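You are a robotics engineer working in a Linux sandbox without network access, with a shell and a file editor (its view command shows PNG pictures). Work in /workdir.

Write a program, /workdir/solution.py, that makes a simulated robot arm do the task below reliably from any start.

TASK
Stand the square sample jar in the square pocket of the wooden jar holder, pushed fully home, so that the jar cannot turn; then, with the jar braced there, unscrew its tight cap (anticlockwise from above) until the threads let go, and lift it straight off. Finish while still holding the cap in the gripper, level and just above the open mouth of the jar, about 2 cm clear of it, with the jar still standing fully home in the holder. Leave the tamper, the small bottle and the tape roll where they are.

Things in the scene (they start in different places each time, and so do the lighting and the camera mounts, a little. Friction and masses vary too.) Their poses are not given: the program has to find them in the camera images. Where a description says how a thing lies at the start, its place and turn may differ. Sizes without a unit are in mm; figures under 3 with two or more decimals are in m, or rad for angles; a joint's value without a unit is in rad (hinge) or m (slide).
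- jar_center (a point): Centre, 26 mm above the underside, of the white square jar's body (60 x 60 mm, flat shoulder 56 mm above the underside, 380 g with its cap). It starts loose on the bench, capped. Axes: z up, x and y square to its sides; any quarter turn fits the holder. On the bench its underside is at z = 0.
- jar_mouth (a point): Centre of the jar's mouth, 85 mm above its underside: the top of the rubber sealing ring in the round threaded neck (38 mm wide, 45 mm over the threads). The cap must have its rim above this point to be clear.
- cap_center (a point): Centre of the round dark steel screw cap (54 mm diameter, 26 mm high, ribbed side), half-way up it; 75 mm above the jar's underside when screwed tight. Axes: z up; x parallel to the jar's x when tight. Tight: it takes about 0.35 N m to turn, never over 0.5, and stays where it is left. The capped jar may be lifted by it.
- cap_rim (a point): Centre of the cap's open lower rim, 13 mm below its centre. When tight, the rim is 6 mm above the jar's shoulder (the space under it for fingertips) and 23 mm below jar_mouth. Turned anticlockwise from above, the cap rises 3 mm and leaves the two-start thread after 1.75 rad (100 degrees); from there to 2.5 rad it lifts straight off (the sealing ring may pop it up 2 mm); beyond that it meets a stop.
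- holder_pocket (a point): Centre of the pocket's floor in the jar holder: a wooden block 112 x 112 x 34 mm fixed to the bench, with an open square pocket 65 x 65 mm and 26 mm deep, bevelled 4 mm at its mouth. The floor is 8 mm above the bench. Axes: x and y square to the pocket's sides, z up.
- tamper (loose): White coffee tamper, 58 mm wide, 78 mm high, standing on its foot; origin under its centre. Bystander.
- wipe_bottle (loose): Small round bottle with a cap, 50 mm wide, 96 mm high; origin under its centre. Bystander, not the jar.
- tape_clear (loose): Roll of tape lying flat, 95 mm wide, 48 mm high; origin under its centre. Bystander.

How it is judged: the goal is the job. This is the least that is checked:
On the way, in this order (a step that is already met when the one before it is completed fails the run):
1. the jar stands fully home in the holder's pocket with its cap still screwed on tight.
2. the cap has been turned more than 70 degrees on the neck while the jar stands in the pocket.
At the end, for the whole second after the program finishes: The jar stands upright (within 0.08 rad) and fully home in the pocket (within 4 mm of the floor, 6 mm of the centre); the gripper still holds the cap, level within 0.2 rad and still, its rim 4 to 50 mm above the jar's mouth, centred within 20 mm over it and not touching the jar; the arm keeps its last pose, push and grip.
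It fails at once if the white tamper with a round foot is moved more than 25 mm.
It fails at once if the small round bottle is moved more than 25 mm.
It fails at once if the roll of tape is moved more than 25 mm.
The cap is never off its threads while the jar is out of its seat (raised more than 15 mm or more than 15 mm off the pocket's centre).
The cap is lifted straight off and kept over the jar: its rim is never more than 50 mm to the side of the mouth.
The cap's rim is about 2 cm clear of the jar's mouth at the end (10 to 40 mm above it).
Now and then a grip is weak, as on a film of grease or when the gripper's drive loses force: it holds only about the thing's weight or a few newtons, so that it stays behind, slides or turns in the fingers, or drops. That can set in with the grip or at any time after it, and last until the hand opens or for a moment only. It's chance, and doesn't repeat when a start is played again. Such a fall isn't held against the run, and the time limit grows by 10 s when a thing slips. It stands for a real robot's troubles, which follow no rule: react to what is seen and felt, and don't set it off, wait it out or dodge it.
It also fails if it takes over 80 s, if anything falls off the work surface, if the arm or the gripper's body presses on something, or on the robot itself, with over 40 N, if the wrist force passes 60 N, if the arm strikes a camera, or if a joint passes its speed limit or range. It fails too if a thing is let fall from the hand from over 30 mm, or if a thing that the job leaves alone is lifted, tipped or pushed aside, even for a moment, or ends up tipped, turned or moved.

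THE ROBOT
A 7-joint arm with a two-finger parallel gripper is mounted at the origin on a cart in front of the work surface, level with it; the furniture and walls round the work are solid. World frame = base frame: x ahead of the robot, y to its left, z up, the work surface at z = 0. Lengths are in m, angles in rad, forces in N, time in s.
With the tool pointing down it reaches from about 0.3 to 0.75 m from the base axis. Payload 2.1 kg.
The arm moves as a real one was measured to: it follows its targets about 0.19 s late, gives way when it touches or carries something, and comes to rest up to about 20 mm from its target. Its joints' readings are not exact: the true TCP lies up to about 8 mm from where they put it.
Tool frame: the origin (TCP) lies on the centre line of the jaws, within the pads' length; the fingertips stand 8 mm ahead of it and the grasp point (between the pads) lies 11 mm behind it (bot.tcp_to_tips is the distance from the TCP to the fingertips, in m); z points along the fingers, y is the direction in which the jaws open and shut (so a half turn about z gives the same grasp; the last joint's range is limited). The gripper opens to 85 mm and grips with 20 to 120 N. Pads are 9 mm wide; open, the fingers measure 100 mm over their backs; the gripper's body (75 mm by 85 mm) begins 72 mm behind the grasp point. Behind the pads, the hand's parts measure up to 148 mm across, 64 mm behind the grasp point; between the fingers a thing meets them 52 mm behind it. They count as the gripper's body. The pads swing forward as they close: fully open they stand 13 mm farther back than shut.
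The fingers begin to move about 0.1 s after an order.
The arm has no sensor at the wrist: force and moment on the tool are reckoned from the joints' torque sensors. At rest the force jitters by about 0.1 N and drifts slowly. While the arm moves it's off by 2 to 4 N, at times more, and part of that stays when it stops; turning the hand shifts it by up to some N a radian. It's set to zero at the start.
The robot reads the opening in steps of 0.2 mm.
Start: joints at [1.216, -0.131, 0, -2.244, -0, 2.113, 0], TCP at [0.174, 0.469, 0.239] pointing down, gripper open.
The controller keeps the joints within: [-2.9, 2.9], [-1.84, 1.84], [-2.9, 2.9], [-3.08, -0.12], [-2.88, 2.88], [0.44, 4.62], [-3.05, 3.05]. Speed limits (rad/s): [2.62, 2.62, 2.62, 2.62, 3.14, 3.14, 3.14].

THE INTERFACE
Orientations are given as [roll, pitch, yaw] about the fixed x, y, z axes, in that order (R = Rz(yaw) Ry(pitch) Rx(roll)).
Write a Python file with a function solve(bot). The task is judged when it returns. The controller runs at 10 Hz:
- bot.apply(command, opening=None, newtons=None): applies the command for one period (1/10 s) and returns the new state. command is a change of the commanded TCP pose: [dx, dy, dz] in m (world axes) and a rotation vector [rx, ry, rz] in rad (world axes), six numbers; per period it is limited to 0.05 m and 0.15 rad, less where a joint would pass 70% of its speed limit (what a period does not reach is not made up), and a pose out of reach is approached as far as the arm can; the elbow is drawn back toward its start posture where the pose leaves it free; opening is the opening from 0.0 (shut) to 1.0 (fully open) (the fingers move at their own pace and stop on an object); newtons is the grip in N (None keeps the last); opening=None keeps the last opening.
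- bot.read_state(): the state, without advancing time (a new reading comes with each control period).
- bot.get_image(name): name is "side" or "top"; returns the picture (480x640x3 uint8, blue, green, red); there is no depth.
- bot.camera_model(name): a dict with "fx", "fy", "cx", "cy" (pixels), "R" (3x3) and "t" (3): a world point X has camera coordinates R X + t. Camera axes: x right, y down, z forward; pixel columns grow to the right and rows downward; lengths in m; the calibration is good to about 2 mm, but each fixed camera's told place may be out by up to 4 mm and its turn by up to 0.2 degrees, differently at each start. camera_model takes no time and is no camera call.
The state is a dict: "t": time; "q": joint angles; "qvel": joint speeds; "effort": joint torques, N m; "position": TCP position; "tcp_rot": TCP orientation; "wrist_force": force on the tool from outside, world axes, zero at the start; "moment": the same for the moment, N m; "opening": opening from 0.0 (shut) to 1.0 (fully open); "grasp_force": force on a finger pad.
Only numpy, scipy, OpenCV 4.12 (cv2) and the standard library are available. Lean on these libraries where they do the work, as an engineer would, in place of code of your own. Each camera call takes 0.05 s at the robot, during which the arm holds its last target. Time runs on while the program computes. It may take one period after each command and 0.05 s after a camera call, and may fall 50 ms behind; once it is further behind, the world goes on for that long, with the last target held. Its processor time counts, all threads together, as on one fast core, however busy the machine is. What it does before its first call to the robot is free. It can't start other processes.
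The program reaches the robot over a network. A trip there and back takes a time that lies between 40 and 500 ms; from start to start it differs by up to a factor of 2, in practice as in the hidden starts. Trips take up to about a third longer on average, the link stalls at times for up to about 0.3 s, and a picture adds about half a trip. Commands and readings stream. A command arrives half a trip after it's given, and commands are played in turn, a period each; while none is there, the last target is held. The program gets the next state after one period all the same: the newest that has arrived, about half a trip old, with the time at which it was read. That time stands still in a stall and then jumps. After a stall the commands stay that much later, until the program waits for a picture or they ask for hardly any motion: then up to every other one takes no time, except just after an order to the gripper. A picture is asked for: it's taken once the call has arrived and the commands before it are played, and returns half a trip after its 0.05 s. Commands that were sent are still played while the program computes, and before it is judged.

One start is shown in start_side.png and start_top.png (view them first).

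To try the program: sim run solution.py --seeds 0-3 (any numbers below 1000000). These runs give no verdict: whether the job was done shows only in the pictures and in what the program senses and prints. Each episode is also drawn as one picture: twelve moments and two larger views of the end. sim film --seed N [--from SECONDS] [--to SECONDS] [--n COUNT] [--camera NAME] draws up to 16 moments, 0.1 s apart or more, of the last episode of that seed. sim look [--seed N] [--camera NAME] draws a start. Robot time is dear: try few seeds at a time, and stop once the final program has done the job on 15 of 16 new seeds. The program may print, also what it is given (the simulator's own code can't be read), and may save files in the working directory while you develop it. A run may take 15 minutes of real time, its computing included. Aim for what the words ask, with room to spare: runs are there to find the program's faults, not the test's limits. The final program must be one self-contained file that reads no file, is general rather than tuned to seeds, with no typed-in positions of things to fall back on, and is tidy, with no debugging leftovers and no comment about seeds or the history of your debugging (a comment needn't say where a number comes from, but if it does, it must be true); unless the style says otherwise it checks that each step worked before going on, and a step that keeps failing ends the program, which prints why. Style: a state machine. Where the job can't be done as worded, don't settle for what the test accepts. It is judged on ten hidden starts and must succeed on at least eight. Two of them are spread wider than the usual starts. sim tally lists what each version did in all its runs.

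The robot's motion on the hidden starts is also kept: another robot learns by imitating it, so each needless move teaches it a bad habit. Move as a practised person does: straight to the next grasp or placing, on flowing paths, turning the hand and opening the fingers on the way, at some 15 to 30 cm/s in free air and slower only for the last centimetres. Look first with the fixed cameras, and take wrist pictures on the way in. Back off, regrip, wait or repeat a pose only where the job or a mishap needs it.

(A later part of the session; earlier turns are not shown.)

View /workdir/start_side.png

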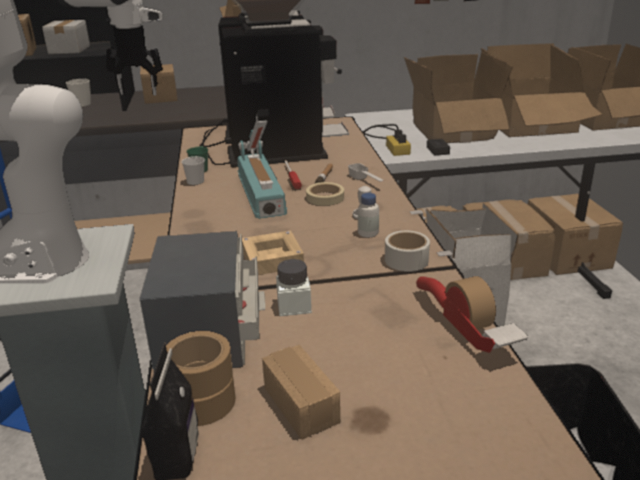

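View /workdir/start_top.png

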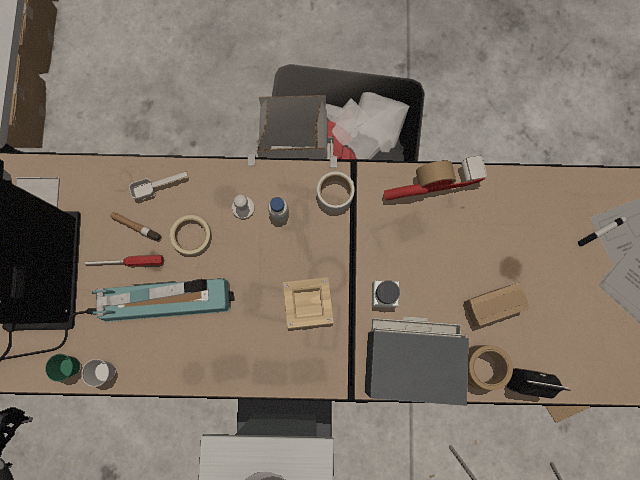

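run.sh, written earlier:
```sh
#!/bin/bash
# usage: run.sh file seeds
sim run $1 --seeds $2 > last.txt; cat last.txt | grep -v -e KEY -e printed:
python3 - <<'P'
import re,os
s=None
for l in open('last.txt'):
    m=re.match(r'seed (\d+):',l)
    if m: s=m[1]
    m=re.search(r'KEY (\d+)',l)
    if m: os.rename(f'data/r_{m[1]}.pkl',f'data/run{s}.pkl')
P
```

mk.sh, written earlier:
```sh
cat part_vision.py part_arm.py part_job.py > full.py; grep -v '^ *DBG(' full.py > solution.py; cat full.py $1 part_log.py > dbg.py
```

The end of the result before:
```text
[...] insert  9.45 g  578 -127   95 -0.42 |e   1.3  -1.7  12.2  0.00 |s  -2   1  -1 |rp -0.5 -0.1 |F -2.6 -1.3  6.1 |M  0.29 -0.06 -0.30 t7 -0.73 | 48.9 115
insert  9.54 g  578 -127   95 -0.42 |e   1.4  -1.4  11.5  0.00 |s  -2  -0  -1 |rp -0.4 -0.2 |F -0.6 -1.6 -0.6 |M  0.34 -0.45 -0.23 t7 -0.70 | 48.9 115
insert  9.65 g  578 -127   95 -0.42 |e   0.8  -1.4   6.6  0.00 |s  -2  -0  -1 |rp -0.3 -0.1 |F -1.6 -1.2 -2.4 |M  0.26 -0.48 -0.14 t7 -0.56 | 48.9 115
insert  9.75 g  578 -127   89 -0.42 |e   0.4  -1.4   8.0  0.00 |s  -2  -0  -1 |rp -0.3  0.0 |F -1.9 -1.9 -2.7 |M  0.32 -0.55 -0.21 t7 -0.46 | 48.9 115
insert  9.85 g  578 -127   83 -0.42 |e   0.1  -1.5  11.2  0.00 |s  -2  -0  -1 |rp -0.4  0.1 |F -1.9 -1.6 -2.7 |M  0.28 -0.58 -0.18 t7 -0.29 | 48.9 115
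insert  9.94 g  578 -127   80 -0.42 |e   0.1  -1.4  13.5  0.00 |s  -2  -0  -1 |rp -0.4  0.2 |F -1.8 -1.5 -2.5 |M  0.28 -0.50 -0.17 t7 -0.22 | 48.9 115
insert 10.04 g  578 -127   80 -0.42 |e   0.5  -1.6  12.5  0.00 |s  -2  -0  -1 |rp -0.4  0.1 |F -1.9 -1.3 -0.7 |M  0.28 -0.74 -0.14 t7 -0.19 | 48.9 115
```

```bash
cd /workdir && cat part_arm.py && cat part_job.py && cat part_log.py mk.sh run.sh show.py
```

```bash
cd /workdir && cat part_vision.py && ls -la . data && sim tally
```

```text


# ---------------------------------------------------------------- moving

PERIOD = 0.1
FULL_OPENING = 0.085
EMPTY = 0.045            # with the fingers closer than this, the cap is not between them
TURN_SPEED = 1.3

# The arm's links (modified Denavit-Hartenberg: a, d, alpha), and how it yields: springs at the
# joints and at the flange, dry friction, and the torque that its own gravity model misses.
LINKS = ((0, 0.333, 0), (0, 0, -QUARTER), (0, 0.316, QUARTER), (0.0825, 0, QUARTER),
         (-0.0825, 0.384, -QUARTER), (0, 0, QUARTER), (0.088, 0.107, QUARTER))
JOINT_SPRINGS = np.diag([40, 30, 50, 25, 35, 25, 10])
FLANGE_SPRINGS = np.diag([400, 400, 400, 15, 15, 15])
FRICTION = np.array([0.8, 1.1, 0.6, 0.8, 0.6, 0.7, 0.45])
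DROOP = np.array([0, -1.35, 0, 0.65, 0, -0.2, 0])


def jacobians(state):
    """Of the TCP and of the flange, with rows in the order of a pose."""
    rotation, point, axes, origins = np.eye(3), np.zeros(3), [], []
    for (a, d, alpha), angle in zip(LINKS, state["q"]):
        point = point + a * rotation[:, 0]
        rotation = rotation @ Rotation.from_euler("XZ", [alpha, angle]).as_matrix()
        point = point + d * rotation[:, 2]
        axes.append(rotation[:, 2])
        origins.append(point)
    axes, origins = np.array(axes), np.array(origins)
    return [np.vstack([np.cross(axes, p - origins).T, axes.T[[2, 0, 1]]]) for p in (state["position"], point)]


class Arm:
    """Keeps the hand on a path, making up for the joints' give and friction."""

    def __init__(self, bot):
        self.bot = bot
        self.state = bot.read_state()
        self.goal = pose_of(*self.state["position"], self.state["tcp_rot"][2])
        self.lift = 0.0              # upward force that the hand is to exert, N
        self.lean = np.zeros(7)      # which way each joint is leant on against its friction, -1 to 1
        self.sag = np.zeros(6)       # the error of pose that the model does not explain
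        self.lag = 4.0               # periods from a command to the reading that shows it
        self.wait = np.inf           # the shortest wait for a picture so far, which gauges the link
        self.command = self.pose
        self.sent = deque([np.array([self.pose, self.goal])] * 14, maxlen=14)

    @property
    def pose(self):
        axes = Rotation.from_euler("xyz", self.state["tcp_rot"]).as_matrix() * [1, -1, -1]
        tilt = np.array([-axes[1, 2], axes[0, 2], 0]) / np.sinc(np.arccos(min(axes[2, 2], 1)) / np.pi)
        level = cv2.Rodrigues(-tilt)[0] @ axes
        yaw = self.goal[3] + wrap(np.arctan2(level[1, 0], level[0, 0]) - self.goal[3], 2 * np.pi)
        return pose_of(*self.state["position"], yaw, *tilt[:2])

    @property
    def velocity(self):
        return jacobians(self.state)[0] @ self.state["qvel"]

    @property
    def width(self):
        return self.state["opening"] * FULL_OPENING

    @property
    def force(self):
        return self.state["wrist_force"]

    def model(self):
        """The Jacobian, the joints' stiffness, and the change of target that gives a unit of torque."""
        jacobian, flange = jacobians(self.state)
        stiffness = JOINT_SPRINGS + flange.T @ FLANGE_SPRINGS @ flange
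        return jacobian, stiffness, jacobian @ np.linalg.inv(stiffness)

    def step(self, goal=None, touching=False, opening=None, newtons=None):
        """One period toward a goal. While touching something, errors are the contact's and are let be."""
        if goal is not None:
            self.goal = np.array(goal)
        jacobian, stiffness, give = self.model()
        inverse = np.linalg.pinv(jacobian)
        elbow_drift = self.state["qvel"] - inverse @ jacobian @ self.state["qvel"]
        to_go = inverse @ (4 * (self.goal - self.sent[0][1]) if touching else self.goal - self.pose)
        to_go += 4 * PERIOD * elbow_drift
        self.lean = np.clip(self.lean + np.clip((to_go - to_go.clip(-0.001, 0.001)) / 0.004, -0.7, 0.7), -1, 1)
        unloaded = self.goal - self.sag + give @ (FRICTION * self.lean)
        command = unloaded + give @ (DROOP + self.lift * jacobian[2])
        turn = Rotation.from_matrix(axes_of(command) @ axes_of(self.command).T).as_rotvec()
        stamp = self.state["t"]
        self.state = self.bot.apply([*(command - self.command)[:3], *turn], opening, newtons)
        self.command = command
        self.sent.appendleft(np.array([unloaded, self.goal]))
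        if not touching and self.state["t"] > stamp:
            self.learn(stiffness @ inverse, give)

    def learn(self, to_torque, give):
        """Compare the reading with the command that it answers, and update the lag and the sag."""
        k = int(self.lag)
        change = self.sent[k] - self.sent[k + 1]
        error = self.pose - self.sag - (self.sent[k] - (self.lag - k) * change)[0]
        sliding = abs(self.state["qvel"]) > 0.005
        error += give @ np.where(sliding, FRICTION * np.sign(self.state["qvel"]),
                                 np.clip(-to_torque @ error, -FRICTION, FRICTION))
        velocity = change[1] / PERIOD
        speed = np.linalg.norm(velocity[:3])
        if speed > 0.025:
            early = error[:3] @ velocity[:3] / speed ** 2
            error[:3] -= early * velocity[:3]
            if speed > 0.1:
                self.lag = np.clip(self.lag - 0.3 * early / PERIOD, 2.5, 11)
        haste = np.linalg.norm(velocity / [0.04, 0.04, 0.1, 0.2, 0.1, 0.1])
        limit = pose_of(0.02, 0.02, 0.02, 0.1, 0.05, 0.05)
        self.sag = np.clip(self.sag + 0.3 * error / (1 + haste ** 4), -limit, limit)

    def path(self, *legs, blend=5, turn_speed=TURN_SPEED):
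        """Goals, one a period, through legs of (pose, m/s) with the corners rounded."""
        poses, times = [self.goal], [0.0]
        for pose, speed in legs:
            move = pose - poses[-1]
            times.append(times[-1] + max(np.linalg.norm(move[:3]) / speed,
                                         np.linalg.norm(move[3:]) / turn_speed, 1e-3))
            poses.append(pose)
        t = np.arange(2 - blend, np.ceil(times[-1] / PERIOD) + blend) * PERIOD
        window = np.hanning(blend + 2)[1:-1]
        return np.column_stack([np.convolve(np.interp(t, times, axis), window / window.sum(), "valid")
                                for axis in np.transpose(poses)])

    def hold(self, periods, **orders):
        for _ in range(periods):
            self.step(touching=True, **orders)

    def settle(self, across):
        """Wait, if need be, until the hand is at its goal: closely in the direction `across`."""
        for _ in range(15):
            miss = (self.pose + 0.15 * self.velocity - self.goal)[:4]
            if abs(miss[:3] @ across) < 0.002 and np.all(abs(miss) < [0.004, 0.004, 0.004, 0.06]):
                return
            self.step()

    def press_down(self, target, newtons, ledge=-np.inf):
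        """Go down to the target and press there, or stop on whatever is met first.

        The goal runs only a little ahead of the hand, which bounds the force; less still until
        the hand has passed the height `ledge`. Returns how far above the target the hand stopped.
        """
        stalled = 0
        for _ in range(80):
            z = self.pose[2]
            floor = ledge - 0.008 if z > ledge else z - 0.020
            lowest = max(target[2] - 0.002, floor, z - 0.020)
            goal = target.copy()
            goal[2] = min(self.goal[2], max(lowest, self.goal[2] - (0.004 if z > ledge else 0.006)))
            if goal[2] < target[2] + 0.002 and z < target[2] + 0.016:
                self.lift = max(-newtons, self.lift - 3.5)
            self.step(goal, touching=z < max(ledge, target[2]) + 0.006)
            pushing = z - goal[2] > 0.008 or self.lift == -newtons
            stalled = stalled + 1 if pushing and abs(self.velocity[2]) < 0.003 else 0
            if stalled >= (2 if z < target[2] + 0.004 else self.lag + 3) or self.width < EMPTY:
                break
        return self.pose[2] - target[2]

    def look(self, name, shift=(0, 0, 0)):
        """A picture, and the hand's pose when it was taken: two thirds through the wait for it."""
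        before = self.state["t"], self.pose, self.velocity
        image = self.bot.get_image(name)
        self.state = self.bot.read_state()
        self.sent.extendleft([self.sent[0]] * 2)
        if before[0] > 0:
            self.wait = min(self.wait, self.state["t"] - before[0])
            self.lag = np.clip(1.8 + 2 / 3 * self.wait / PERIOD, 2.5, 11)
        times, poses, velocities = zip(before, (max(self.state["t"], before[0] + 0.01), self.pose, self.velocity))
        hand = CubicHermiteSpline(times, poses, velocities)(np.interp(2 / 3, (0, 1), times))
        return View(image, self.bot.camera_model(name), shift), hand


# ---------------------------------------------------------------- the job

GRIP_HEIGHT = 0.073      # of the TCP over the jar's underside: the pads then span the cap's side
HOVER = 0.035            # above that, where the fingers are lined up
FIRM, CLUTCH, PINCH = 110, 60, 20   # grips, N: to work; to slip at the cap's stop; to let the jar swing
AJAR = 0.85              # opening that just frees the cap
JAR_WEIGHT, CAP_WEIGHT = 3.7, 0.8
CARRY_HEIGHT = HOLDER_TOP + 0.020   # of the jar's underside
AIM_HEIGHT = HOLDER_TOP + 0.010
BESIDE_HOLDER = 0.13     # from the holder's centre, beyond which the jar can stand on the bench
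UNSCREW = 2.33           # the middle of the cap's free range, plus the jar's play in the pocket
CAP_LIFT = JAR_MOUTH - CAP_RIM + 0.022
USUAL_OFFSET = pose_of(y=-0.005, z=0.002)   # mean calibration error along the side camera's line of sight
MAX_VISITS, TIME_LIMIT = 6, 76


class GiveUp(Exception):
    pass


def above(pose, height):
    return pose + pose_of(z=height)


def apart(a, b):
    return np.linalg.norm(a[:2] - b[:2])


class Job:
    """The state machine: each state is a method that returns the next one, or None at the end.

    look > reach > grip > carry > aim > insert > unscrew > lift_off > check, and after a mishap:
    set_down, find_again, step_aside, stand_up, back_out, put_back, regrip, turn_to_stop.

    The things' poses are as the top camera tells them; the hand's are as the joints do.
    """

    def __init__(self, bot):
        self.arm = Arm(bot)
        self.start = self.arm.goal
        self.offset = USUAL_OFFSET.copy()   # the hand's pose by the joints less its pose by the camera
        self.cap = "tight"           # or "part-way" (by an unknown angle), or "loose"
        self.misses = 0              # landings on the pocket's edge with this grasp

    def say(self, text):
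        print(f"{self.arm.state['t']:5.1f} s  {text}")

    def grip_is_weak(self, newtons=FIRM):
        return self.arm.state["grasp_force"] < newtons / 2

    def sight(self, pose):
        """The side camera's line of sight to a place, and the way to its right; both level."""
        x, y = (pose[:2] - self.eye[:2]) / apart(pose, self.eye)
        return pose_of(x, y), pose_of(y, -x)

    def side_view(self, pose):
        """A side picture, brought into line with the top camera near a place, and the hand's pose."""
        return self.arm.look("side", min(self.shifts, key=lambda s: apart(s[0], pose))[1])

    def rise(self, z):
        """The first leg of a path that has to start upward to a height."""
        goal = self.arm.goal
        return above(goal, max(z - goal[2], 0)), 0.15

    def let_go(self, opening):
        self.arm.goal, self.arm.lift = self.arm.pose * [1, 1, 1, 1, 0, 0], 0.0
        self.arm.hold(3, opening=opening)

    # ---- the job as it should go

    def look(self):
        top, _ = self.arm.look("top")
        side, _ = self.arm.look("side")
        self.holder, holder_match = find_holder(top)
        self.jar, jar_match = find_jar(top)
        if min(holder_match, jar_match) < 0.5:
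            self.say(f"no clear view of the {'holder' if holder_match < 0.5 else 'jar'}")
            return self.look
        self.eye = side.eye
        self.home = above(self.holder, POCKET_FLOOR)
        self.clearance = clearance_map(top, self.jar, self.holder)
        seen, _ = fit(side, jar_edges, self.jar, (X, Z), (6, 4, 2.5))
        shift = fit(side, body_edges, seen, (X, Z), (2.5, 1.5))[0] - self.jar
        self.shifts = [(self.jar, shift[:3])]
        seen, match = fit(side, holder_edges, self.holder + shift, (X, Z))
        if match > 0.3:
            self.shifts.append((self.holder, (seen - self.holder)[:3]))
        return self.reach

    def reach(self):
        """Come in over the cap with the jaws along the line of sight, where they can be centred by eye."""
        arm = self.arm
        _, right = self.sight(self.jar)
        self.grasp = pose_of(*self.jar[:2], self.jar[2] + GRIP_HEIGHT, np.arctan2(right[1], right[0]))
        target = self.grasp + self.offset
        legs = [self.rise(target[2] + HOVER + 0.005)]
        if apart(arm.goal, target) > 0.12:
            back = pose_of(*(arm.goal - target)[:2]) * 0.06 / apart(arm.goal, target)
            legs += [(above(target + back, 0.105), 0.28), (above(target, 0.07), 0.2)]
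        else:
            legs += [(above(target, HOVER + 0.010), 0.15)]
        for goal in arm.path(*legs, (above(target, HOVER), 0.08), blend=6):
            arm.step(goal, opening=1.0)
        side, hand = self.side_view(self.jar)
        error, strength = find_finger(side, hand - self.offset)
        if strength > 0.15:
            self.offset -= pose_of(*error)
        else:
            self.say("the finger does not show; going by the joints")
        self.untouched, _ = fit(side, body_edges, self.jar, (X, Y, YAW))
        DBG("finger", error, strength, self.untouched - self.jar)
        return self.grip

    def grip(self):
        arm = self.arm
        target = self.grasp + self.offset
        ahead, right = self.sight(self.jar)
        for goal in arm.path((target + pose_of(z=min(0.024, arm.goal[2] - target[2])), 0.05), (target, 0.06), blend=3):
            arm.step(goal)
        arm.settle(right[:3])
        arm.hold(5, opening=0.0, newtons=FIRM)
        side, hand = self.side_view(self.jar)
        if self.grip_is_weak() and arm.width > EMPTY:
            self.say("weak grip; gripping again")
            arm.hold(3, opening=AJAR)
            return self.grip
        self.misses = 0
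        if self.jar[2] > 0:
            self.seat = hand * [1, 1, 1, 1, 0, 0]
            return self.insert if arm.width > EMPTY else self.find_again
        # Closing slides the jar to the middle of the jaws, which shows where that really is.
        moved, match = fit(side, body_edges, self.untouched, (X, Y, YAW))
        if match > 0.4:
            self.jar = self.jar + moved - self.untouched
        gap = hand - self.offset - self.jar
        self.offset += (gap @ ahead) * ahead
        self.off_centre, self.bench_z = gap @ right, hand[2]
        DBG("grip", moved - self.untouched, match, "along", gap @ ahead, "across", gap @ right, "z", gap[2], "w", arm.width, "off", self.offset)
< truncated lines 312-345 >
...t_yaw(self):
        """The greatest yaw over the pocket that leaves the wrist room for the unscrewing."""
        return np.arctan2(self.holder[1], self.holder[0]) + 2.8 - UNSCREW

    def aim(self):
        """Compare the hanging jar with the pocket: the bevel is too rough to guide it in."""
        side, hand = self.side_view(self.holder)
        if self.arm.width < EMPTY:
            self.say("the jar has slipped out")
            return self.find_again
        expected = self.home + (hand - self.seat) * [1, 1, 1, 1, 0, 0]
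        _, right = self.sight(self.holder)
        swing = pose_of(0, 0, 0, 0, *axes_of(hand)[:2, 1])
        jar, match = best_of(fit(side, jar_edges, above(expected, -slid), (0.002 * right, Z, YAW, 0.05 * swing))
                             for slid in (0, 0.012))
        error = jar - expected
        DBG("aim", error, match, "hand", hand - self.seat)
        if match > 0.35:
            if abs(error @ swing) > 0.07 or abs(error[3]) > 0.12:
                self.say("the jar hangs askew")
                return self.set_down
            self.seat -= pose_of(*error[:2])
        return self.insert

    def insert(self):
        arm = self.arm
        depth = HOLDER_TOP - POCKET_FLOOR
        short = arm.press_down(self.seat, 9, ledge=self.seat[2] + depth - 0.005)
        DBG("seat", arm.pose - self.seat, arm.force)
        if arm.width < EMPTY:
            self.say("the jar has slipped out")
            return self.find_again
        if short > depth - 0.009:
            return self.back_out
        self.seat[:2] = arm.pose[:2]
        if not -0.0065 < short < 0.004 or self.grip_is_weak():
            self.say("the cap has slid in the fingers")
            return self.regrip
        self.seat[2] = arm.pose[2]
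        return self.unscrew if self.cap == "tight" else self.regrip

    def unscrew(self):
        """Turn, pressing a little: the thread lifts the hand, whereas slipping fingers sink."""
        arm = self.arm
        start = arm.pose * [1, 1, 1, 1, 0, 0]
        goals = deque(arm.path((start + pose_of(yaw=UNSCREW), 0.05), blend=4))
        highest = start[2]
        for _ in range(len(goals) + 10):
            arm.lift = min(-4, arm.lift + 1)
            arm.step(goals.popleft() if goals else None, touching=True)
            highest = max(highest, arm.pose[2])
            if self.grip_is_weak() or arm.pose[2] < highest - 0.0025:
                self.say("the fingers slip on the cap")
                if arm.goal[3] - start[3] > 0.2:
                    self.cap = "part-way"
                return self.regrip
            if not goals and arm.pose[3] - start[3] > UNSCREW - 0.35:
                DBG("rise", arm.pose[2] - start[2], highest - start[2])
                self.cap = "loose"
                return self.lift_off
        self.say("the cap will not turn further")
        self.cap = "part-way"
        return self.regrip

    def lift_off(self):
        arm = self.arm
        end = pose_of(*arm.pose[:2], self.seat[2] + CAP_LIFT, arm.goal[3])
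        arm.goal[2] = arm.pose[2]
        for goal in arm.path((end, 0.07), blend=4):
            arm.lift = min(CAP_WEIGHT, arm.lift + 2.5)
            arm.step(goal, touching=arm.pose[2] < self.seat[2] + JAR_MOUTH - CAP_RIM)
            if arm.width < EMPTY or self.grip_is_weak():
                self.say("the grip on the cap has failed")
                return self.put_back
        arm.settle(np.zeros(3))
        return self.check

    def check(self):
        arm = self.arm
        side, hand = self.side_view(self.holder)
        if arm.width < EMPTY or self.grip_is_weak():
            self.say("the grip on the cap has failed")
            return self.put_back
        raised = above(self.home, hand[2] - self.seat[2])
        is_open = mouth_is_open(side, self.home)
        if not is_open and fit(side, body_edges, raised, (X, Z, YAW))[1] > 0.45:
            self.say("the jar has come up with the cap")
            self.cap = "part-way"
            self.seat[3] = hand[3] - 0.06
            return self.aim
        cap, match = best_of(fit(side, cap_edges, above(raised, -slid), (X, Z)) for slid in (0, 0.010, 0.020))
        gap = cap[2] + CAP_RIM - self.home[2] - JAR_MOUTH
        DBG("end", (hand - self.seat)[:3], gap, match, is_open)
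        if match > 0.35 and gap < 0.012:
            self.say("the cap has slid down in the fingers")
            return self.put_back
        self.say("the cap is off, over the open mouth" if is_open else "the cap is lifted, but the mouth does not show")
        return None

    # ---- mishaps with the jar

    def set_down(self):
        """Stand the jar on the last free spot of bench that it passed, to take it afresh."""
        arm = self.arm
        if apart(arm.goal, self.spot) > 0.005:
            over = above(self.spot, CARRY_HEIGHT + 0.010)
            for goal in arm.path(self.rise(over[2]), (over, 0.2)):
                arm.step(goal)
            arm.settle(np.zeros(3))
        arm.press_down(self.spot, 2)
        return self.find_again

    def find_again(self):
        """Open the hand and look from the side where the jar is likely to stand."""
        arm = self.arm
        if arm.width < EMPTY:
            for goal in arm.path(self.rise(self.offset[2] + 0.15)):
                arm.lift = 0.0
                arm.step(goal, opening=1.0)
        else:
            self.let_go(1.0)
        arm.hold(2)
        under = pose_of(*(arm.pose - self.offset)[:2], 0, self.jar[3] + arm.pose[3] - self.grasp[3])
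        side, _ = self.side_view(under)
        if self.stands_in_pocket(side):
            return self.reach
        guesses = [self.jar + share * (under - self.jar) for share in np.linspace(0, 1, 2 + int(apart(under, self.jar) / 0.02))]
        jar, match = best_of(fit(side, jar_edges, guess * [1, 1, 0, 1, 0, 0], (X, Y, YAW), (7, 4, 2, 1.5)) for guess in guesses)
        DBG("again", jar, match)
        if match > 0.6 and apart(jar, self.holder) > HOLDER_HALF + JAR_HALF:
            self.jar = fit(side, body_edges, jar, (X, Y, YAW), (2, 1.5))[0]
            return self.reach
        self.jar = under
        return self.step_aside

    def stands_in_pocket(self, side):
        jar, match = fit(side, cap_edges, self.home, (X, Z))
        DBG("pocket?", jar - self.home, match)
        if match > 0.6 and np.linalg.norm(jar - self.home) < 0.006:
            self.jar = pose_of(jar[0], *self.home[1:])
            return True
        return False

    def step_aside(self):
        """Clear the top camera's view and search with both cameras."""
        arm = self.arm
        aside = pose_of(*(self.start + self.holder)[:2] / 2, self.start[2], arm.goal[3])
        for goal in arm.path(self.rise(0.17), (aside, 0.28)):
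            arm.step(goal)
        arm.hold(1)
        top, _ = arm.look("top")
        side, _ = self.side_view(self.jar)
        if self.stands_in_pocket(side):
            return self.reach
        jar, match = find_jar(top)
        DBG("aside", jar, match, fit(side, jar_edges, jar, (X, Z))[1])
        if match > 0.6 and apart(jar, self.holder) > HOLDER_HALF + JAR_HALF:
            self.jar = jar
            return self.reach
        jar = find_askew_jar(top, side, self.clearance, self.jar[:2])
        DBG("askew", jar)
        if jar is None:
            raise GiveUp("the jar is nowhere to be seen")
        self.jar = jar
        return self.stand_up

    def stand_up(self):
        """Pinch a leaning or lying jar lightly by its cap, so that it swings upright when lifted."""
        arm = self.arm
        self.say("the jar leans or lies; standing it up")
        axis = axes_of(self.jar)[:, 2]
        middle = (CAP_RIM + CAP_TOP) / 2
        yaw = wrap(np.arctan2(axis[1], axis[0]), np.pi)
        target = pose_of(*self.jar[:3] + middle * axis, yaw) + above(self.offset, GRIP_HEIGHT - middle)
        for goal in arm.path((pose_of(*target[:2], 0.18, yaw), 0.28), (above(target, 0.045), 0.15), (target, 0.06)):
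            arm.step(goal, opening=AJAR)
            if arm.force[2] > 12:
                self.say("the fingers have met something")
                return self.step_aside
        arm.settle(axes_of(target)[:, 0])
        arm.hold(7, opening=0.0, newtons=PINCH)
        if arm.width < EMPTY:
            return self.find_again
        over_base = pose_of(*(self.jar + self.offset)[:2], self.bench_z + CARRY_HEIGHT + 0.010, yaw)
        arm.lift = JAR_WEIGHT
        for goal in arm.path((over_base, 0.1)):
            arm.step(goal)
        beside = apart(over_base, self.home + self.offset) > BESIDE_HOLDER
        self.spot = pose_of(*(over_base if beside else self.spot)[:2], self.bench_z, yaw)
        self.jar, self.grasp = pose_of(*(self.spot - self.offset)[:2], 0, yaw), self.spot
        return self.set_down

    def back_out(self):
        """After landing on the pocket's edge: aim again, trying each way along the line of sight."""
        arm = self.arm
        self.say("the jar has landed on the pocket's edge")
        self.misses += 1
        if self.misses > 2:
            return self.set_down
        ahead, _ = self.sight(self.holder)
        if self.misses == 1:
            self.nudge = 0.003 * np.sign((arm.pose - self.seat) @ ahead) * ahead
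        else:
            self.nudge *= -2
        self.seat += self.nudge
        arm.goal, arm.lift = arm.pose, JAR_WEIGHT
        for goal in arm.path((above(self.seat, AIM_HEIGHT - POCKET_FLOOR), 0.05), blend=3):
            arm.step(goal, touching=True)
        arm.settle(ahead[:3])
        return self.aim

    # ---- mishaps with the cap

    def put_back(self):
        """Lower the cap, if it is still held, onto the neck, to take it afresh."""
        arm = self.arm
        if arm.width > EMPTY:
            arm.press_down(pose_of(*self.seat[:2], self.seat[2] + 0.005, arm.goal[3]), 2)
        return self.regrip

    def regrip(self):
        """Take the cap afresh with the jar in the pocket, winding the wrist back if it has yet to turn."""
        arm = self.arm
        self.let_go(1.0 if arm.width < EMPTY else AJAR)
        target = self.seat.copy()
        if self.cap == "loose":
            target[2] += 0.003
            target[3] = arm.goal[3]
        else:
            target[3] = min(arm.goal[3], self.last_yaw() - (0 if self.cap == "tight" else 0.6))
        for goal in arm.path((target, 0.08), blend=3):
            arm.step(goal)
        arm.settle(axes_of(target)[:, 0])
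        arm.hold(5 + int(arm.lag), opening=0.0, newtons=FIRM)
        if arm.width < EMPTY:
            raise GiveUp("the cap is not on the jar")
        if self.grip_is_weak():
            self.say("weak grip; gripping again")
            return self.regrip
        self.seat[3] = target[3]
        return {"tight": self.insert, "part-way": self.turn_to_stop, "loose": self.lift_off}[self.cap]

    def turn_to_stop(self):
        """With the cap's angle unknown, turn until its stop is felt, then back into the free range."""
        arm = self.arm
        arm.lift = -2.0
        for goal in arm.path((arm.goal + pose_of(yaw=2.9), 0.05), turn_speed=0.7):
            arm.step(goal, touching=True, newtons=CLUTCH)
            if self.grip_is_weak(CLUTCH):
                self.say("the fingers slip on the cap")
                return self.regrip
            if arm.state["effort"][6] < -1.6:
                break
        arm.goal[3] = min(arm.goal[3], arm.pose[3] + 0.1)
        arm.hold(int(arm.lag))
        for goal in arm.path((pose_of(*arm.goal[:3], arm.pose[3] - 0.45), 0.05), blend=3):
            arm.step(goal, touching=True, newtons=FIRM)
        self.cap = "loose"
        return self.lift_off


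def solve(bot):
    job = Job(bot)
    state, visits = job.look, Counter()
    try:
        while state:
            visits[state.__name__] += 1
            if visits[state.__name__] > MAX_VISITS:
                raise GiveUp(f"the step '{state.__name__}' keeps failing")
            if job.arm.state["t"] > TIME_LIMIT:
                raise GiveUp(f"out of time before the step '{state.__name__}'")
            state = state()
    except GiveUp as reason:
        job.say(f"giving up: {reason}")

_solve=solve
INJECT=globals().get('INJECT')
def DBG(*a):
    print('      ',*[np.array2string(x*(np.array([1e3,1e3,1e3,57.3,57.3,57.3])[:len(x)]),precision=1,suppress_small=True) if isinstance(x,np.ndarray) else ('%.4f'%x if isinstance(x,float) else x) for x in a])
def solve(bot):
    import pickle,traceback
    class P:
        tcp_to_tips=bot.tcp_to_tips
        def __init__(s): s.log=[];s.pics=[];s.tag='';s.arm=None
        def mark(s,t,a): s.tag=t;s.arm=a
        def apply(s,c,o=None,n=None):
            if INJECT: o,n=INJECT(s,o,n)
            st=bot.apply(c,o,n)
            if hasattr(s,'fake'): st=s.fake(dict(st))
            s.log.append((s.tag,s.arm.goal.copy() if s.arm else np.zeros(4),st,s.arm.sag.copy() if s.arm else np.zeros(6),s.arm.lag if s.arm else 0,np.array(c),s.arm.lift if s.arm else 0)); return st
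        def read_state(s): return bot.read_state()
        def camera_model(s,n): return bot.camera_model(n)
        def get_image(s,n):
            im=bot.get_image(n); s.pics.append((s.tag,n,im,bot.read_state())); return im
    p=P(); M={n:bot.camera_model(n) for n in('top','side')}
    if 'Job' in globals():
        def wrapm(name):
            f=getattr(Job,name)
            def g(self,*a,**k):
                p.mark(name,self.arm); r=f(self,*a,**k); return r
            g.__name__=name
            setattr(Job,name,g)
        for n in ('look','reach','grip','carry','aim','insert','unscrew','lift_off','check','back_out','set_down','find_again','regrip','step_aside','put_back','stand_up','turn_to_stop'):
            if hasattr(Job,n): wrapm(n)
    try: _solve(p)
    finally:
        k='%08d'%(abs(M['top']['t'][0])*1e8); print('KEY',k)
        pickle.dump((p.log,p.pics,M,None,None),open('/workdir/data/r_%s.pkl'%k,'wb'))
cat part_vision.py part_arm.py part_job.py > full.py; grep -v '^ *DBG(' full.py > solution.py; cat full.py $1 part_log.py > dbg.py
#!/bin/bash
# usage: run.sh file seeds
sim run $1 --seeds $2 > last.txt; cat last.txt | grep -v -e KEY -e printed:
python3 - <<'P'
import re,os
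s=None
for l in open('last.txt'):
    m=re.match(r'seed (\d+):',l)
    if m: s=m[1]
    m=re.search(r'KEY (\d+)',l)
    if m: os.rename(f'data/r_{m[1]}.pkl',f'data/run{s}.pkl')
P
import pickle,sys,numpy as np
log=pickle.load(open('data/run%s.pkl'%sys.argv[1],'rb'))[0]
for tag,c,s,sag,lag,*_ in log:
    if len(sys.argv)>2 and tag not in sys.argv[2:]: continue
    p=s['position']*1e3;r=s['tcp_rot']
    f=lambda v,k=1,w=5:' '.join('%*.*f'%(w,k,x) for x in v)
    print('%-6s %5.2f g'%(tag[:6],s['t']),f(c[:3]*1e3,0,4),'%5.2f'%c[3],'|e',f(p-c[:3]*1e3),'%5.2f'%(r[2]-c[3]),'|s',f(sag[:3]*1e3,0,3),'|rp',f([(r[0]%(2*np.pi)-np.pi)*57.3,r[1]*57.3],1,4),'|F',f(s['wrist_force'],1,4),'|M',f(s['moment'],2),'t7 %.2f'%s['effort'][6],'| %.1f %.0f'%(s['opening']*85,s['grasp_force']))
```

```text
"""Stand the sample jar in its holder, unscrew the cap and hold it over the mouth.

A pose is (x, y, z, yaw, tilt about x, tilt about y) in m and rad. The jar's and the
holder's are those of the middle of the underside; the hand points down at zero tilt.
"""
from collections import Counter, deque

import cv2
import numpy as np
from scipy.interpolate import CubicHermiteSpline
from scipy.ndimage import map_coordinates
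from scipy.optimize import least_squares
from scipy.spatial.transform import Rotation

cv2.setNumThreads(1)

# ---------------------------------------------------------------- the things

CAP_RADIUS, CAP_RIM, CAP_TOP = 0.027, 0.062, 0.088
JAR_HALF, JAR_SHOULDER, JAR_MOUTH = 0.030, 0.056, 0.085
HOLDER_HALF, HOLDER_TOP, POCKET_FLOOR = 0.056, 0.034, 0.008
QUARTER = np.pi / 2


def ring(radius, z):
    a = np.linspace(0, 2 * np.pi, 32, endpoint=False)
    return np.column_stack([radius * np.cos(a), radius * np.sin(a), np.full(len(a), z)])


def square(half, z, chamfer=0.0):
    return np.array([(sx * a, sy * b, z) for sx in (-1, 1) for sy in (-1, 1)
                     for a, b in {(half, half - chamfer), (half - chamfer, half)}])


HOLDER = np.vstack([square(HOLDER_HALF, 0), square(HOLDER_HALF, HOLDER_TOP)])
BODY = np.vstack([square(JAR_HALF - inset, z, 0.002) for inset, z in
                  ((0.002, 0), (0, 0.002), (0, JAR_SHOULDER - 0.004), (0.003, JAR_SHOULDER))])
CAP = np.vstack([ring(CAP_RADIUS, CAP_RIM), ring(CAP_RADIUS, CAP_TOP - 0.001)])


def pose_of(x=0.0, y=0.0, z=0.0, yaw=0.0, tilt_x=0.0, tilt_y=0.0):
    return np.array([x, y, z, yaw, tilt_x, tilt_y])


def axes_of(pose):
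    return cv2.Rodrigues(np.array([pose[4], pose[5], 0.0]))[0] @ cv2.Rodrigues(np.array([0, 0, pose[3]]))[0]


def place(points, pose):
    """Points of a thing's own frame, in the world."""
    return points @ axes_of(pose).T + pose[:3]


def wrap(angle, period):
    return (angle + period / 2) % period - period / 2


# ---------------------------------------------------------------- seeing

REACH_LOW, REACH_HIGH = np.array([0.27, -0.52]), np.array([0.80, 0.40])  # bench area searched
CELL = 0.0025
KERNEL_X, KERNEL_Y = np.meshgrid(np.arange(-32, 33) * CELL, np.arange(-32, 33) * CELL)
X, Y, Z, YAW, TILT_X, TILT_Y = np.diag([0.002, 0.002, 0.002, 0.05, 0.05, 0.05])  # what a fit may vary


class View:
    """One picture as log brightness and two colour ratios, which shadows do not change."""

    def __init__(self, image, model, shift=(0, 0, 0)):
        self.K = np.array([[model["fx"], 0, model["cx"]], [0, model["fy"], model["cy"]], [0, 0, 1]])
        self.R = np.array(model["R"])
        self.t = np.array(model["t"]) + self.R @ shift
        self.eye = -self.R.T @ self.t
        b, g, r = cv2.split(np.log(image.astype(np.float32) + 12))
        self.light, self.warm, self.blue = (b + g + r) / 3, r - b, b - g

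    def project(self, points):
        p = (points @ self.R.T + self.t) @ self.K.T
        return p[..., :2] / p[..., 2:]

    def hull(self, solid, pose):
        return cv2.convexHull(self.project(place(solid, pose)).astype(np.float32))

    def rectify(self, channel, origin, across, down, size):
        """Resample a channel on the plane origin + column * across + row * down."""
        H = self.K @ np.column_stack([self.R @ across, self.R @ down, self.R @ origin + self.t])
        return cv2.warpPerspective(channel, H, size, flags=cv2.INTER_LINEAR | cv2.WARP_INVERSE_MAP,
                                   borderMode=cv2.BORDER_REPLICATE)

    def plan(self, channel, z):
        """A map of the bench area at height z."""
        size = tuple(int(n) for n in (REACH_HIGH - REACH_LOW) / CELL)
        return self.rectify(channel, [*REACH_LOW, z], [CELL, 0, 0], [0, CELL, 0], size)


def sample(channel, pixels):
    return map_coordinates(channel, [pixels[..., 1], pixels[..., 0]], order=1, mode="nearest")


def contrast(image, inside, outside):
    """At each place: the image's mean under one mask less its mean under another."""
    kernel = inside / inside.sum() - outside / outside.sum()
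    return cv2.filter2D(image, -1, kernel.astype(np.float32), borderType=cv2.BORDER_REPLICATE)


def opened(mask, size):
    """The mask without its parts that are thinner than `size`."""
    return cv2.morphologyEx(mask.astype(np.uint8), cv2.MORPH_OPEN, np.ones((size, size), np.uint8))


def peaks(score, count):
    """The highest separate peaks of a bench map, as (score, xy)."""
    for _ in range(count):
        _, best, _, cell = cv2.minMaxLoc(score)
        yield best, REACH_LOW + np.array(cell) * CELL
        cv2.circle(score, cell, 16, -1.0, -1)


def outline(view, solid, pose, count, hidden_by=()):
    """Points along a convex solid's silhouette (own frame) and their outward picture normals."""
    corners = view.project(place(solid, pose))
    order = cv2.convexHull(corners.astype(np.float32), returnPoints=False)[:, 0]
    order = np.append(order, order[0])
    edge = np.diff(corners[order], axis=0)
    length = np.linalg.norm(edge, axis=1)
    run = np.append(0, np.cumsum(length))
    at = (np.arange(count) + 0.5) / count * run[-1]
    k = np.searchsorted(run, at) - 1
    share = ((at - run[k]) / length[k])[:, None]
    points = solid[order[k]] * (1 - share) + solid[order[k + 1]] * share
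    normals = edge[k, ::-1] * [1, -1] / length[k, None]
    seen = [all(cv2.pointPolygonTest(h, (u, v), True) < -1.5 for h in hidden_by)
            for u, v in view.project(place(points, pose)).tolist()]
    return points[seen], normals[seen]


def find_edges(channel, pixels, normals, reach, step):
    """Where the channel rises most along each normal, and a weight: 1 for a rise well over `step`."""
    s = np.arange(-reach, reach + 0.01, 0.25)
    line = pixels[:, None] + s[:, None] * normals[:, None]
    n, t = 0.8 * normals[:, None], 0.7 * normals[:, None, ::-1] * [1, -1]
    rise = sum(sample(channel, line + k * t + n) - sample(channel, line + k * t - n) for k in (-1, 1)) / 2
    top = rise.max(axis=1, keepdims=True)
    near = abs(s - s[rise.argmax(axis=1), None]) < 1.3
    mass = np.clip(rise - 0.7 * top, 0, None) * near + 1e-9
    at = (mass * s).sum(axis=1) / mass.sum(axis=1)
    return pixels + at[:, None] * normals, np.clip(top[:, 0] / step - 0.3, 0, 1)


def fit(view, edges, pose, free, reaches=(4, 2.5, 1.5)):
    """Pull a model's edges onto the picture's. Returns the pose and the share of edge matched."""
    free = np.array(free)
    for reach in reaches:
        found = [(p, n, *find_edges(channel, view.project(place(p, pose)), n, reach, step))
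                 for p, n, channel, step in edges(view, pose)]
        points, normals, targets, weight = map(np.concatenate, zip(*found))

        def misfit(x):
            return weight * ((view.project(place(points, pose + x @ free)) - targets) * normals).sum(axis=1)

        best = least_squares(misfit, np.zeros(len(free)), loss="cauchy", f_scale=0.4,
                             max_nfev=8, xtol=1e-3, ftol=1e-3)
        pose = pose + best.x @ free
    return pose, np.mean((weight > 0.5) & (abs(best.fun) < 0.7))


def best_of(fits):
    return max(fits, key=lambda f: f[1])


def holder_edges(view, pose):
    return [(*outline(view, HOLDER, pose, 120), view.blue, 0.05)]


def body_edges(view, pose):
    return [(*outline(view, BODY, pose, 80, [view.hull(CAP, pose)]), view.warm, 0.1)]


def cap_edges(view, pose):
    return [(*outline(view, CAP, pose, 48), view.light, 0.15)]


def jar_edges(view, pose):
    return body_edges(view, pose) + cap_edges(view, pose)


def find_holder(top):
    """The square that is yellower than the bench."""
    blue = top.plan(top.blue, HOLDER_TOP)
    wood = np.clip((np.median(blue) - blue) / 0.08, 0, 1)
    guesses = []
    for yaw in np.arange(0, QUARTER, QUARTER / 12):
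        u = abs(KERNEL_X * np.cos(yaw) + KERNEL_Y * np.sin(yaw))
        v = abs(KERNEL_Y * np.cos(yaw) - KERNEL_X * np.sin(yaw))
        out = np.maximum(u, v) - HOLDER_HALF
        score = contrast(wood, (out > -0.018) & (out < -0.002),
                         (out > 0.002) & (out < 0.012) & (np.minimum(u, v) < HOLDER_HALF))
        guesses += [(s, *xy, 0, yaw) for s, xy in peaks(score, 1)]
    return fit(top, holder_edges, pose_of(*max(guesses)[1:]), (X, Y, YAW))


def find_jar(top):
    """The dark grey disc that has the outline of a jar standing on the bench round it."""
    light, warm = top.plan(top.light, CAP_TOP), top.plan(top.warm, CAP_TOP)
    steel = np.clip((np.median(warm) - warm) / 0.15, 0, 1) * np.clip((np.median(light) - light) / 0.25, 0, 1)
    r = np.hypot(KERNEL_X, KERNEL_Y) - CAP_RADIUS

    def sharpness(pose):
        points, normals = outline(top, BODY, pose, 60)
        pixels = top.project(place(points, pose))
        rise = sample(top.warm, pixels + 1.5 * normals) - sample(top.warm, pixels - 1.5 * normals)
        return np.clip(rise / 0.15, 0, 1).mean()

    fits = []
    for _, xy in peaks(contrast(steel, r < -0.002, (r > 0.004) & (r < 0.018)), 3):
        turns = [pose_of(*xy, 0, yaw) for yaw in np.arange(0, QUARTER, QUARTER / 12)]
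        fits.append(fit(top, jar_edges, max(turns, key=sharpness), (X, Y, YAW)))
    return best_of(fits)


def find_askew_jar(top, side, clearance, near):
    """The rough pose of a jar that leans or lies, by fitting it into the new grey patch of both views."""
    def outside(view, dark):
        mask = view.warm < np.median(view.plan(view.warm, 0)) - 0.13
        if dark:
            mask &= view.light < np.median(view.plan(view.light, 0)) - 0.25
        return cv2.distanceTransform(1 - opened(mask, 7 if view is top else 3), cv2.DIST_L2, 5)

    grey, dark, side_grey, side_dark = (outside(view, d) for view in (top, side) for d in (False, True))
    patches = opened((top.plan(grey, 0.05) < 0.5) & (clearance > CELL), 9)
    _, _, stats, centres = cv2.connectedComponentsWithStats(patches)
    places = [REACH_LOW + c * CELL for c, area in zip(centres, stats[:, cv2.CC_STAT_AREA] * CELL ** 2)
              if 0.002 < area < 0.009]
    if not places:
        return None
    xy = min(places, key=lambda p: np.linalg.norm(p - near))

    def about_middle(x):
        return x - pose_of(*axes_of(x)[:, 2] * CAP_TOP / 2)

    def misfit(x):
        body, cap = (place(solid, about_middle(x)) for solid in (BODY, CAP[::3]))
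        return np.concatenate([sample(grey, top.project(body)), sample(dark, top.project(cap)),
                               sample(side_grey, side.project(body)) * np.where(body[:, 2] > HOLDER_TOP, 1, 0.4),
                               sample(side_grey, side.project(cap)), 0.5 * sample(side_dark, side.project(cap)),
                               1000 * body[:, 2].clip(max=0)])

    starts = [pose_of(*xy, z, yaw, lean * np.cos(way), lean * np.sin(way))
              for z, lean in ((0.03, QUARTER), (0.05, 1.0), (0.065, 0.45), (0.075, 0.15))
              for way in np.arange(12) * np.pi / 6 for yaw in (way, way + QUARTER / 2)]
    starts.sort(key=lambda x: np.log1p(misfit(x) ** 2).sum())
    best = min((least_squares(misfit, x, loss="cauchy", x_scale=X + Y + Z + YAW + TILT_X + TILT_Y, max_nfev=15)
                for x in starts[:10]), key=lambda r: r.cost)
    return about_middle(best.x)


def find_finger(side, hand):
    """How far the open hand is from where the joints put it, across the line of sight.

    The mark is the black strip, framed in grey, on the back of the nearer finger.
    Returns the offset and the strip's contrast.
    """
    half_width, foot, length, cell, search = 0.0065, 0.027, 0.024, 0.0004, 0.016
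    x, y, z = (axes_of(hand) * [1, -1, -1]).T
    sight = hand[:3] - side.eye
    sight /= np.linalg.norm(sight)
    mark = hand[:3] - foot * z - np.sign(y @ sight) * 0.0495 * y
    n, m = round((search + length) / cell), round(search / cell)
    patch = side.rectify(side.light, mark - n * cell * (x + z), cell * x, cell * z, (2 * n + 1, 2 * n + 1))
    a, b = np.meshgrid(*[np.arange(m - n, n - m + 1) * cell] * 2)

    def rise(outward, along):
        return contrast(patch, along & (outward > 0) & (outward < 0.002),
                        along & (outward < 0) & (outward > -0.002))[n - m:n + m + 1, n - m:n + m + 1]

    left, right = (rise(s * a - half_width, b < -0.002) for s in (-1, 1))
    below = rise(b, abs(a) < half_width - 0.002)
    _, _, _, (i, j) = cv2.minMaxLoc(np.cbrt(left.clip(0) * right.clip(0) * below.clip(0)))
    offset = cell * ((i - m) * x + (j - m) * z)
    return offset - sight * (offset @ sight), min(left[j, i], right[j, i], below[j, i])


def mouth_is_open(side, jar):
    """Whether the black sealing ring shows above the white neck."""
    toward = np.append(side.eye[:2] - jar[:2], 0) / np.linalg.norm(side.eye[:2] - jar[:2])
    mouth, neck = (np.median(sample(side.light, side.project(place(ring(0.006, z), jar) + out * toward)))
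                   for z, out in ((JAR_MOUTH, 0.006), (JAR_SHOULDER + 0.010, 0.020)))
    return neck - mouth > 0.35


def clearance_map(top, jar, holder):
    """Distance from each place on the bench to the nearest thing that is not jar or holder."""
    z = 0.05
    keep = np.ones_like(top.light)
    for solid, pose in ((BODY, jar), (CAP, jar), (HOLDER, holder)):
        cv2.fillConvexPoly(keep, top.hull(solid, pose).round().astype(np.int32), 0.0)
    warm, light = top.plan(top.warm, z), top.plan(top.light, z)
    thing = (abs(warm - np.median(warm)) > 0.13) & (top.plan(cv2.erode(keep, np.ones((5, 5))), z) > 0.5)
    dark = light < np.median(light) - 0.5
    solid = opened(thing & ~dark, 2) | opened(thing, 11)  # thin dark lines are seams in the bench
    return cv2.distanceTransform(1 - solid, cv2.DIST_L2, 5) * CELL


def way_round(clearance, start, end):
    """The straightest bow from start to end (xy) that keeps the carried jar clear of things."""
    s = np.linspace(0, 1, 21)[:, None]
    aside = (end - start)[::-1] * [1, -1]

    def cost(path):
        lack = np.clip(np.sqrt(2) * JAR_HALF + 0.025 - sample(clearance, (path - REACH_LOW) / CELL), 0, None)
        return np.linalg.norm(np.diff(path, axis=0), axis=1).sum() + 200 * np.mean(lack ** 2)

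    return min((start + s * (end - start) + 4 * s * (1 - s) * bow * aside
                for bow in np.linspace(-0.4, 0.4, 33)), key=cost)
.:
total 1180
drwxr-xr-x  4 agent agent   4096 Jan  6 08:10 .
drwxr-xr-x 23 root  root    4096 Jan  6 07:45 ..
-rw-r--r--  1 agent agent    290 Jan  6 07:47 cap.py
-rw-r--r--  1 agent agent    559 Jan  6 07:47 caplog.txt
drwxr-xr-x  2 agent agent   4096 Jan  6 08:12 data
-rw-r--r--  1 agent agent  44943 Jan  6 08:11 dbg.py
-rw-r--r--  1 agent agent    545 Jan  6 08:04 dr.py
-rw-r--r--  1 agent agent   9630 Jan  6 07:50 e1.py
-rw-r--r--  1 agent agent   1599 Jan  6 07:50 e1_body.py
-rw-r--r--  1 agent agent  21574 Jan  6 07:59 e2.py
-rw-r--r--  1 agent agent    813 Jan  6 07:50 exp_common.py
-rw-r--r--  1 agent agent  43178 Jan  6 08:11 full.py
-rw-r--r--  1 agent agent    630 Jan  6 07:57 id2.py
-rw-r--r--  1 agent agent   2528 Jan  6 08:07 id3.py
-rw-r--r--  1 agent agent   2197 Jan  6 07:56 ident.py
-rw-r--r--  1 agent agent   1515 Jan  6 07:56 kin.py
-rw-r--r--  1 agent agent   8479 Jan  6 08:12 last.txt
-rw-r--r--  1 agent agent    131 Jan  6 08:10 mk.sh
-rw-r--r--  1 agent agent    534 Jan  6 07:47 mont.py
-rw-r--r--  1 agent agent    325 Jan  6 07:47 org.py
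-rw-r--r--  1 agent agent   8776 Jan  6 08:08 part_arm.py
-rw-r--r--  1 agent agent   2721 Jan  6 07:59 part_exp.py
-rw-r--r--  1 agent agent  20171 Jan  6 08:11 part_job.py
-rw-r--r--  1 agent agent   1765 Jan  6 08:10 part_log.py
-rw-r--r--  1 agent agent  14231 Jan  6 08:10 part_vision.py
drwxr-xr-x  2 agent agent   4096 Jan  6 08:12 pics
-rw-r--r--  1 agent agent    369 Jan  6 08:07 probe.py
-rwxr-xr-x  1 agent agent    323 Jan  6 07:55 run.sh
-rw-r--r--  1 agent agent    596 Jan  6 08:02 show.py
-rw-r--r--  1 agent agent  42542 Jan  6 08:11 solution.py
-rw-r--r--  1 agent agent    727 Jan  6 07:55 sp.py
-rw-r--r--  1 agent agent 353345 Jan  1  1970 start_side.png
-rw-r--r--  1 agent agent 511897 Jan  1  1970 start_top.png
-rw-r--r--  1 agent agent   1080 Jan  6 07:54 t1.py
-rw-r--r--  1 agent agent   7218 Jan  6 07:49 vis.py
-rw-r--r--  1 agent agent    640 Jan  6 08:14 z.py

data:
total 183636
drwxr-xr-x 2 agent agent     4096 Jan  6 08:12 .
drwxr-xr-x 4 agent agent     4096 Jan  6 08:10 ..
-rw-r--r-- 1 agent agent 13019463 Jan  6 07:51 e1_593.pkl
-rw-r--r-- 1 agent agent  5631209 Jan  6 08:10 run0.pkl
-rw-r--r-- 1 agent agent  5631921 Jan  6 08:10 run1.pkl
-rw-r--r-- 1 agent agent  7505977 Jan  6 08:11 run10.pkl
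-rw-r--r-- 1 agent agent  5644640 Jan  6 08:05 run105.pkl
-rw-r--r-- 1 agent agent  5646866 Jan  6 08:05 run106.pkl
-rw-r--r-- 1 agent agent  5641403 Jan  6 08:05 run107.pkl
-rw-r--r-- 1 agent agent  5653231 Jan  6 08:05 run108.pkl
-rw-r--r-- 1 agent agent  7518642 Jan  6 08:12 run11.pkl
-rw-r--r-- 1 agent agent  5640638 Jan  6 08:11 run12.pkl
-rw-r--r-- 1 agent agent 12221134 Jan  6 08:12 run13.pkl
-rw-r--r-- 1 agent agent  5635070 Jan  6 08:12 run14.pkl
-rw-r--r-- 1 agent agent  5628024 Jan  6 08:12 run15.pkl
-rw-r--r-- 1 agent agent  8433745 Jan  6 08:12 run16.pkl
-rw-r--r-- 1 agent agent  5639859 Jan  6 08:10 run2.pkl
-rw-r--r-- 1 agent agent  5635871 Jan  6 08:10 run3.pkl
-rw-r--r-- 1 agent agent  6578268 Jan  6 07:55 run4.pkl
-rw-r--r-- 1 agent agent  5644640 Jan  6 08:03 run5.pkl
-rw-r--r-- 1 agent agent  6525165 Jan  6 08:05 run6.pkl
-rw-r--r-- 1 agent agent  6586911 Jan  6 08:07 run7.pkl
-rw-r--r-- 1 agent agent  5653231 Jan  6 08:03 run8.pkl
-rw-r--r-- 1 agent agent  5633493 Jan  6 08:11 run9.pkl
-rw-r--r-- 1 agent agent  2766174 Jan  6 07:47 s0.pkl
-rw-r--r-- 1 agent agent  2766174 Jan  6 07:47 s1.pkl
-rw-r--r-- 1 agent agent  1844519 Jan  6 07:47 s10.pkl
-rw-r--r-- 1 agent agent  1844519 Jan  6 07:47 s11.pkl
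-rw-r--r-- 1 agent agent  1844519 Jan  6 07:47 s12.pkl
-rw-r--r-- 1 agent agent  1844519 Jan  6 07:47 s13.pkl
-rw-r--r-- 1 agent agent  1844519 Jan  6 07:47 s14.pkl
-rw-r--r-- 1 agent agent  1844519 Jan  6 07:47 s15.pkl
-rw-r--r-- 1 agent agent  1844519 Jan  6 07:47 s16.pkl
-rw-r--r-- 1 agent agent  1844519 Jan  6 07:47 s17.pkl
-rw-r--r-- 1 agent agent  1844519 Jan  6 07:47 s18.pkl
-rw-r--r-- 1 agent agent  1844519 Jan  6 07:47 s19.pkl
-rw-r--r-- 1 agent agent  2766174 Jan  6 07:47 s2.pkl
-rw-r--r-- 1 agent agent  2766174 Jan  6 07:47 s3.pkl
-rw-r--r-- 1 agent agent  1844519 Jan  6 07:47 s4.pkl
-rw-r--r-- 1 agent agent  1844519 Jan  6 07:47 s5.pkl
-rw-r--r-- 1 agent agent  1844519 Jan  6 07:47 s6.pkl
-rw-r--r-- 1 agent agent  1844519 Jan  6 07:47 s7.pkl
-rw-r--r-- 1 agent agent  1844519 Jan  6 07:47 s8.pkl
-rw-r--r-- 1 agent agent  1844519 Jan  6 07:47 s9.pkl
version 1, cap.py: 4 runs, on seeds 0-3; peak wrist force 0 N, highest fall 0 mm, largest shift of a thing to be left alone 0 mm
version 2, cap.py: 16 runs, on seeds 4-19; peak wrist force 0 N, highest fall 0 mm, largest shift of a thing to be left alone 0 mm
version 3, e1.py: 1 runs, on seeds 4; peak wrist force 10 N, highest fall 0 mm, largest shift of a thing to be left alone 0 mm
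version 4, e2.py: 2 runs, on seeds 4-5; peak wrist force 17 N, highest fall 0 mm, largest shift of a thing to be left alone 0 mm
version 5, e2.py: 2 runs, on seeds 5-6; peak wrist force 25 N, highest fall 0 mm, largest shift of a thing to be left alone 0 mm
version 6, dbg.py: 4 runs, on seeds 5-8; peak wrist force 13 N, highest fall 0 mm, largest shift of a thing to be left alone 0 mm
version 7, dbg.py: 2 runs, on seeds 6-7; peak wrist force 8 N, highest fall 0 mm, largest shift of a thing to be left alone 0 mm
version 8, dbg.py: 1 runs, on seeds 7; peak wrist force 10 N, highest fall 0 mm, largest shift of a thing to be left alone 0 mm
version 9, dbg.py: 4 runs, on seeds 0-3; peak wrist force 16 N, highest fall 0 mm, largest shift of a thing to be left alone 0 mm
version 10, dbg.py: 8 runs, on seeds 9-16; peak wrist force 15 N, highest fall 0 mm, largest shift of a thing to be left alone 0 mm
The program as it stands hasn't run.
```

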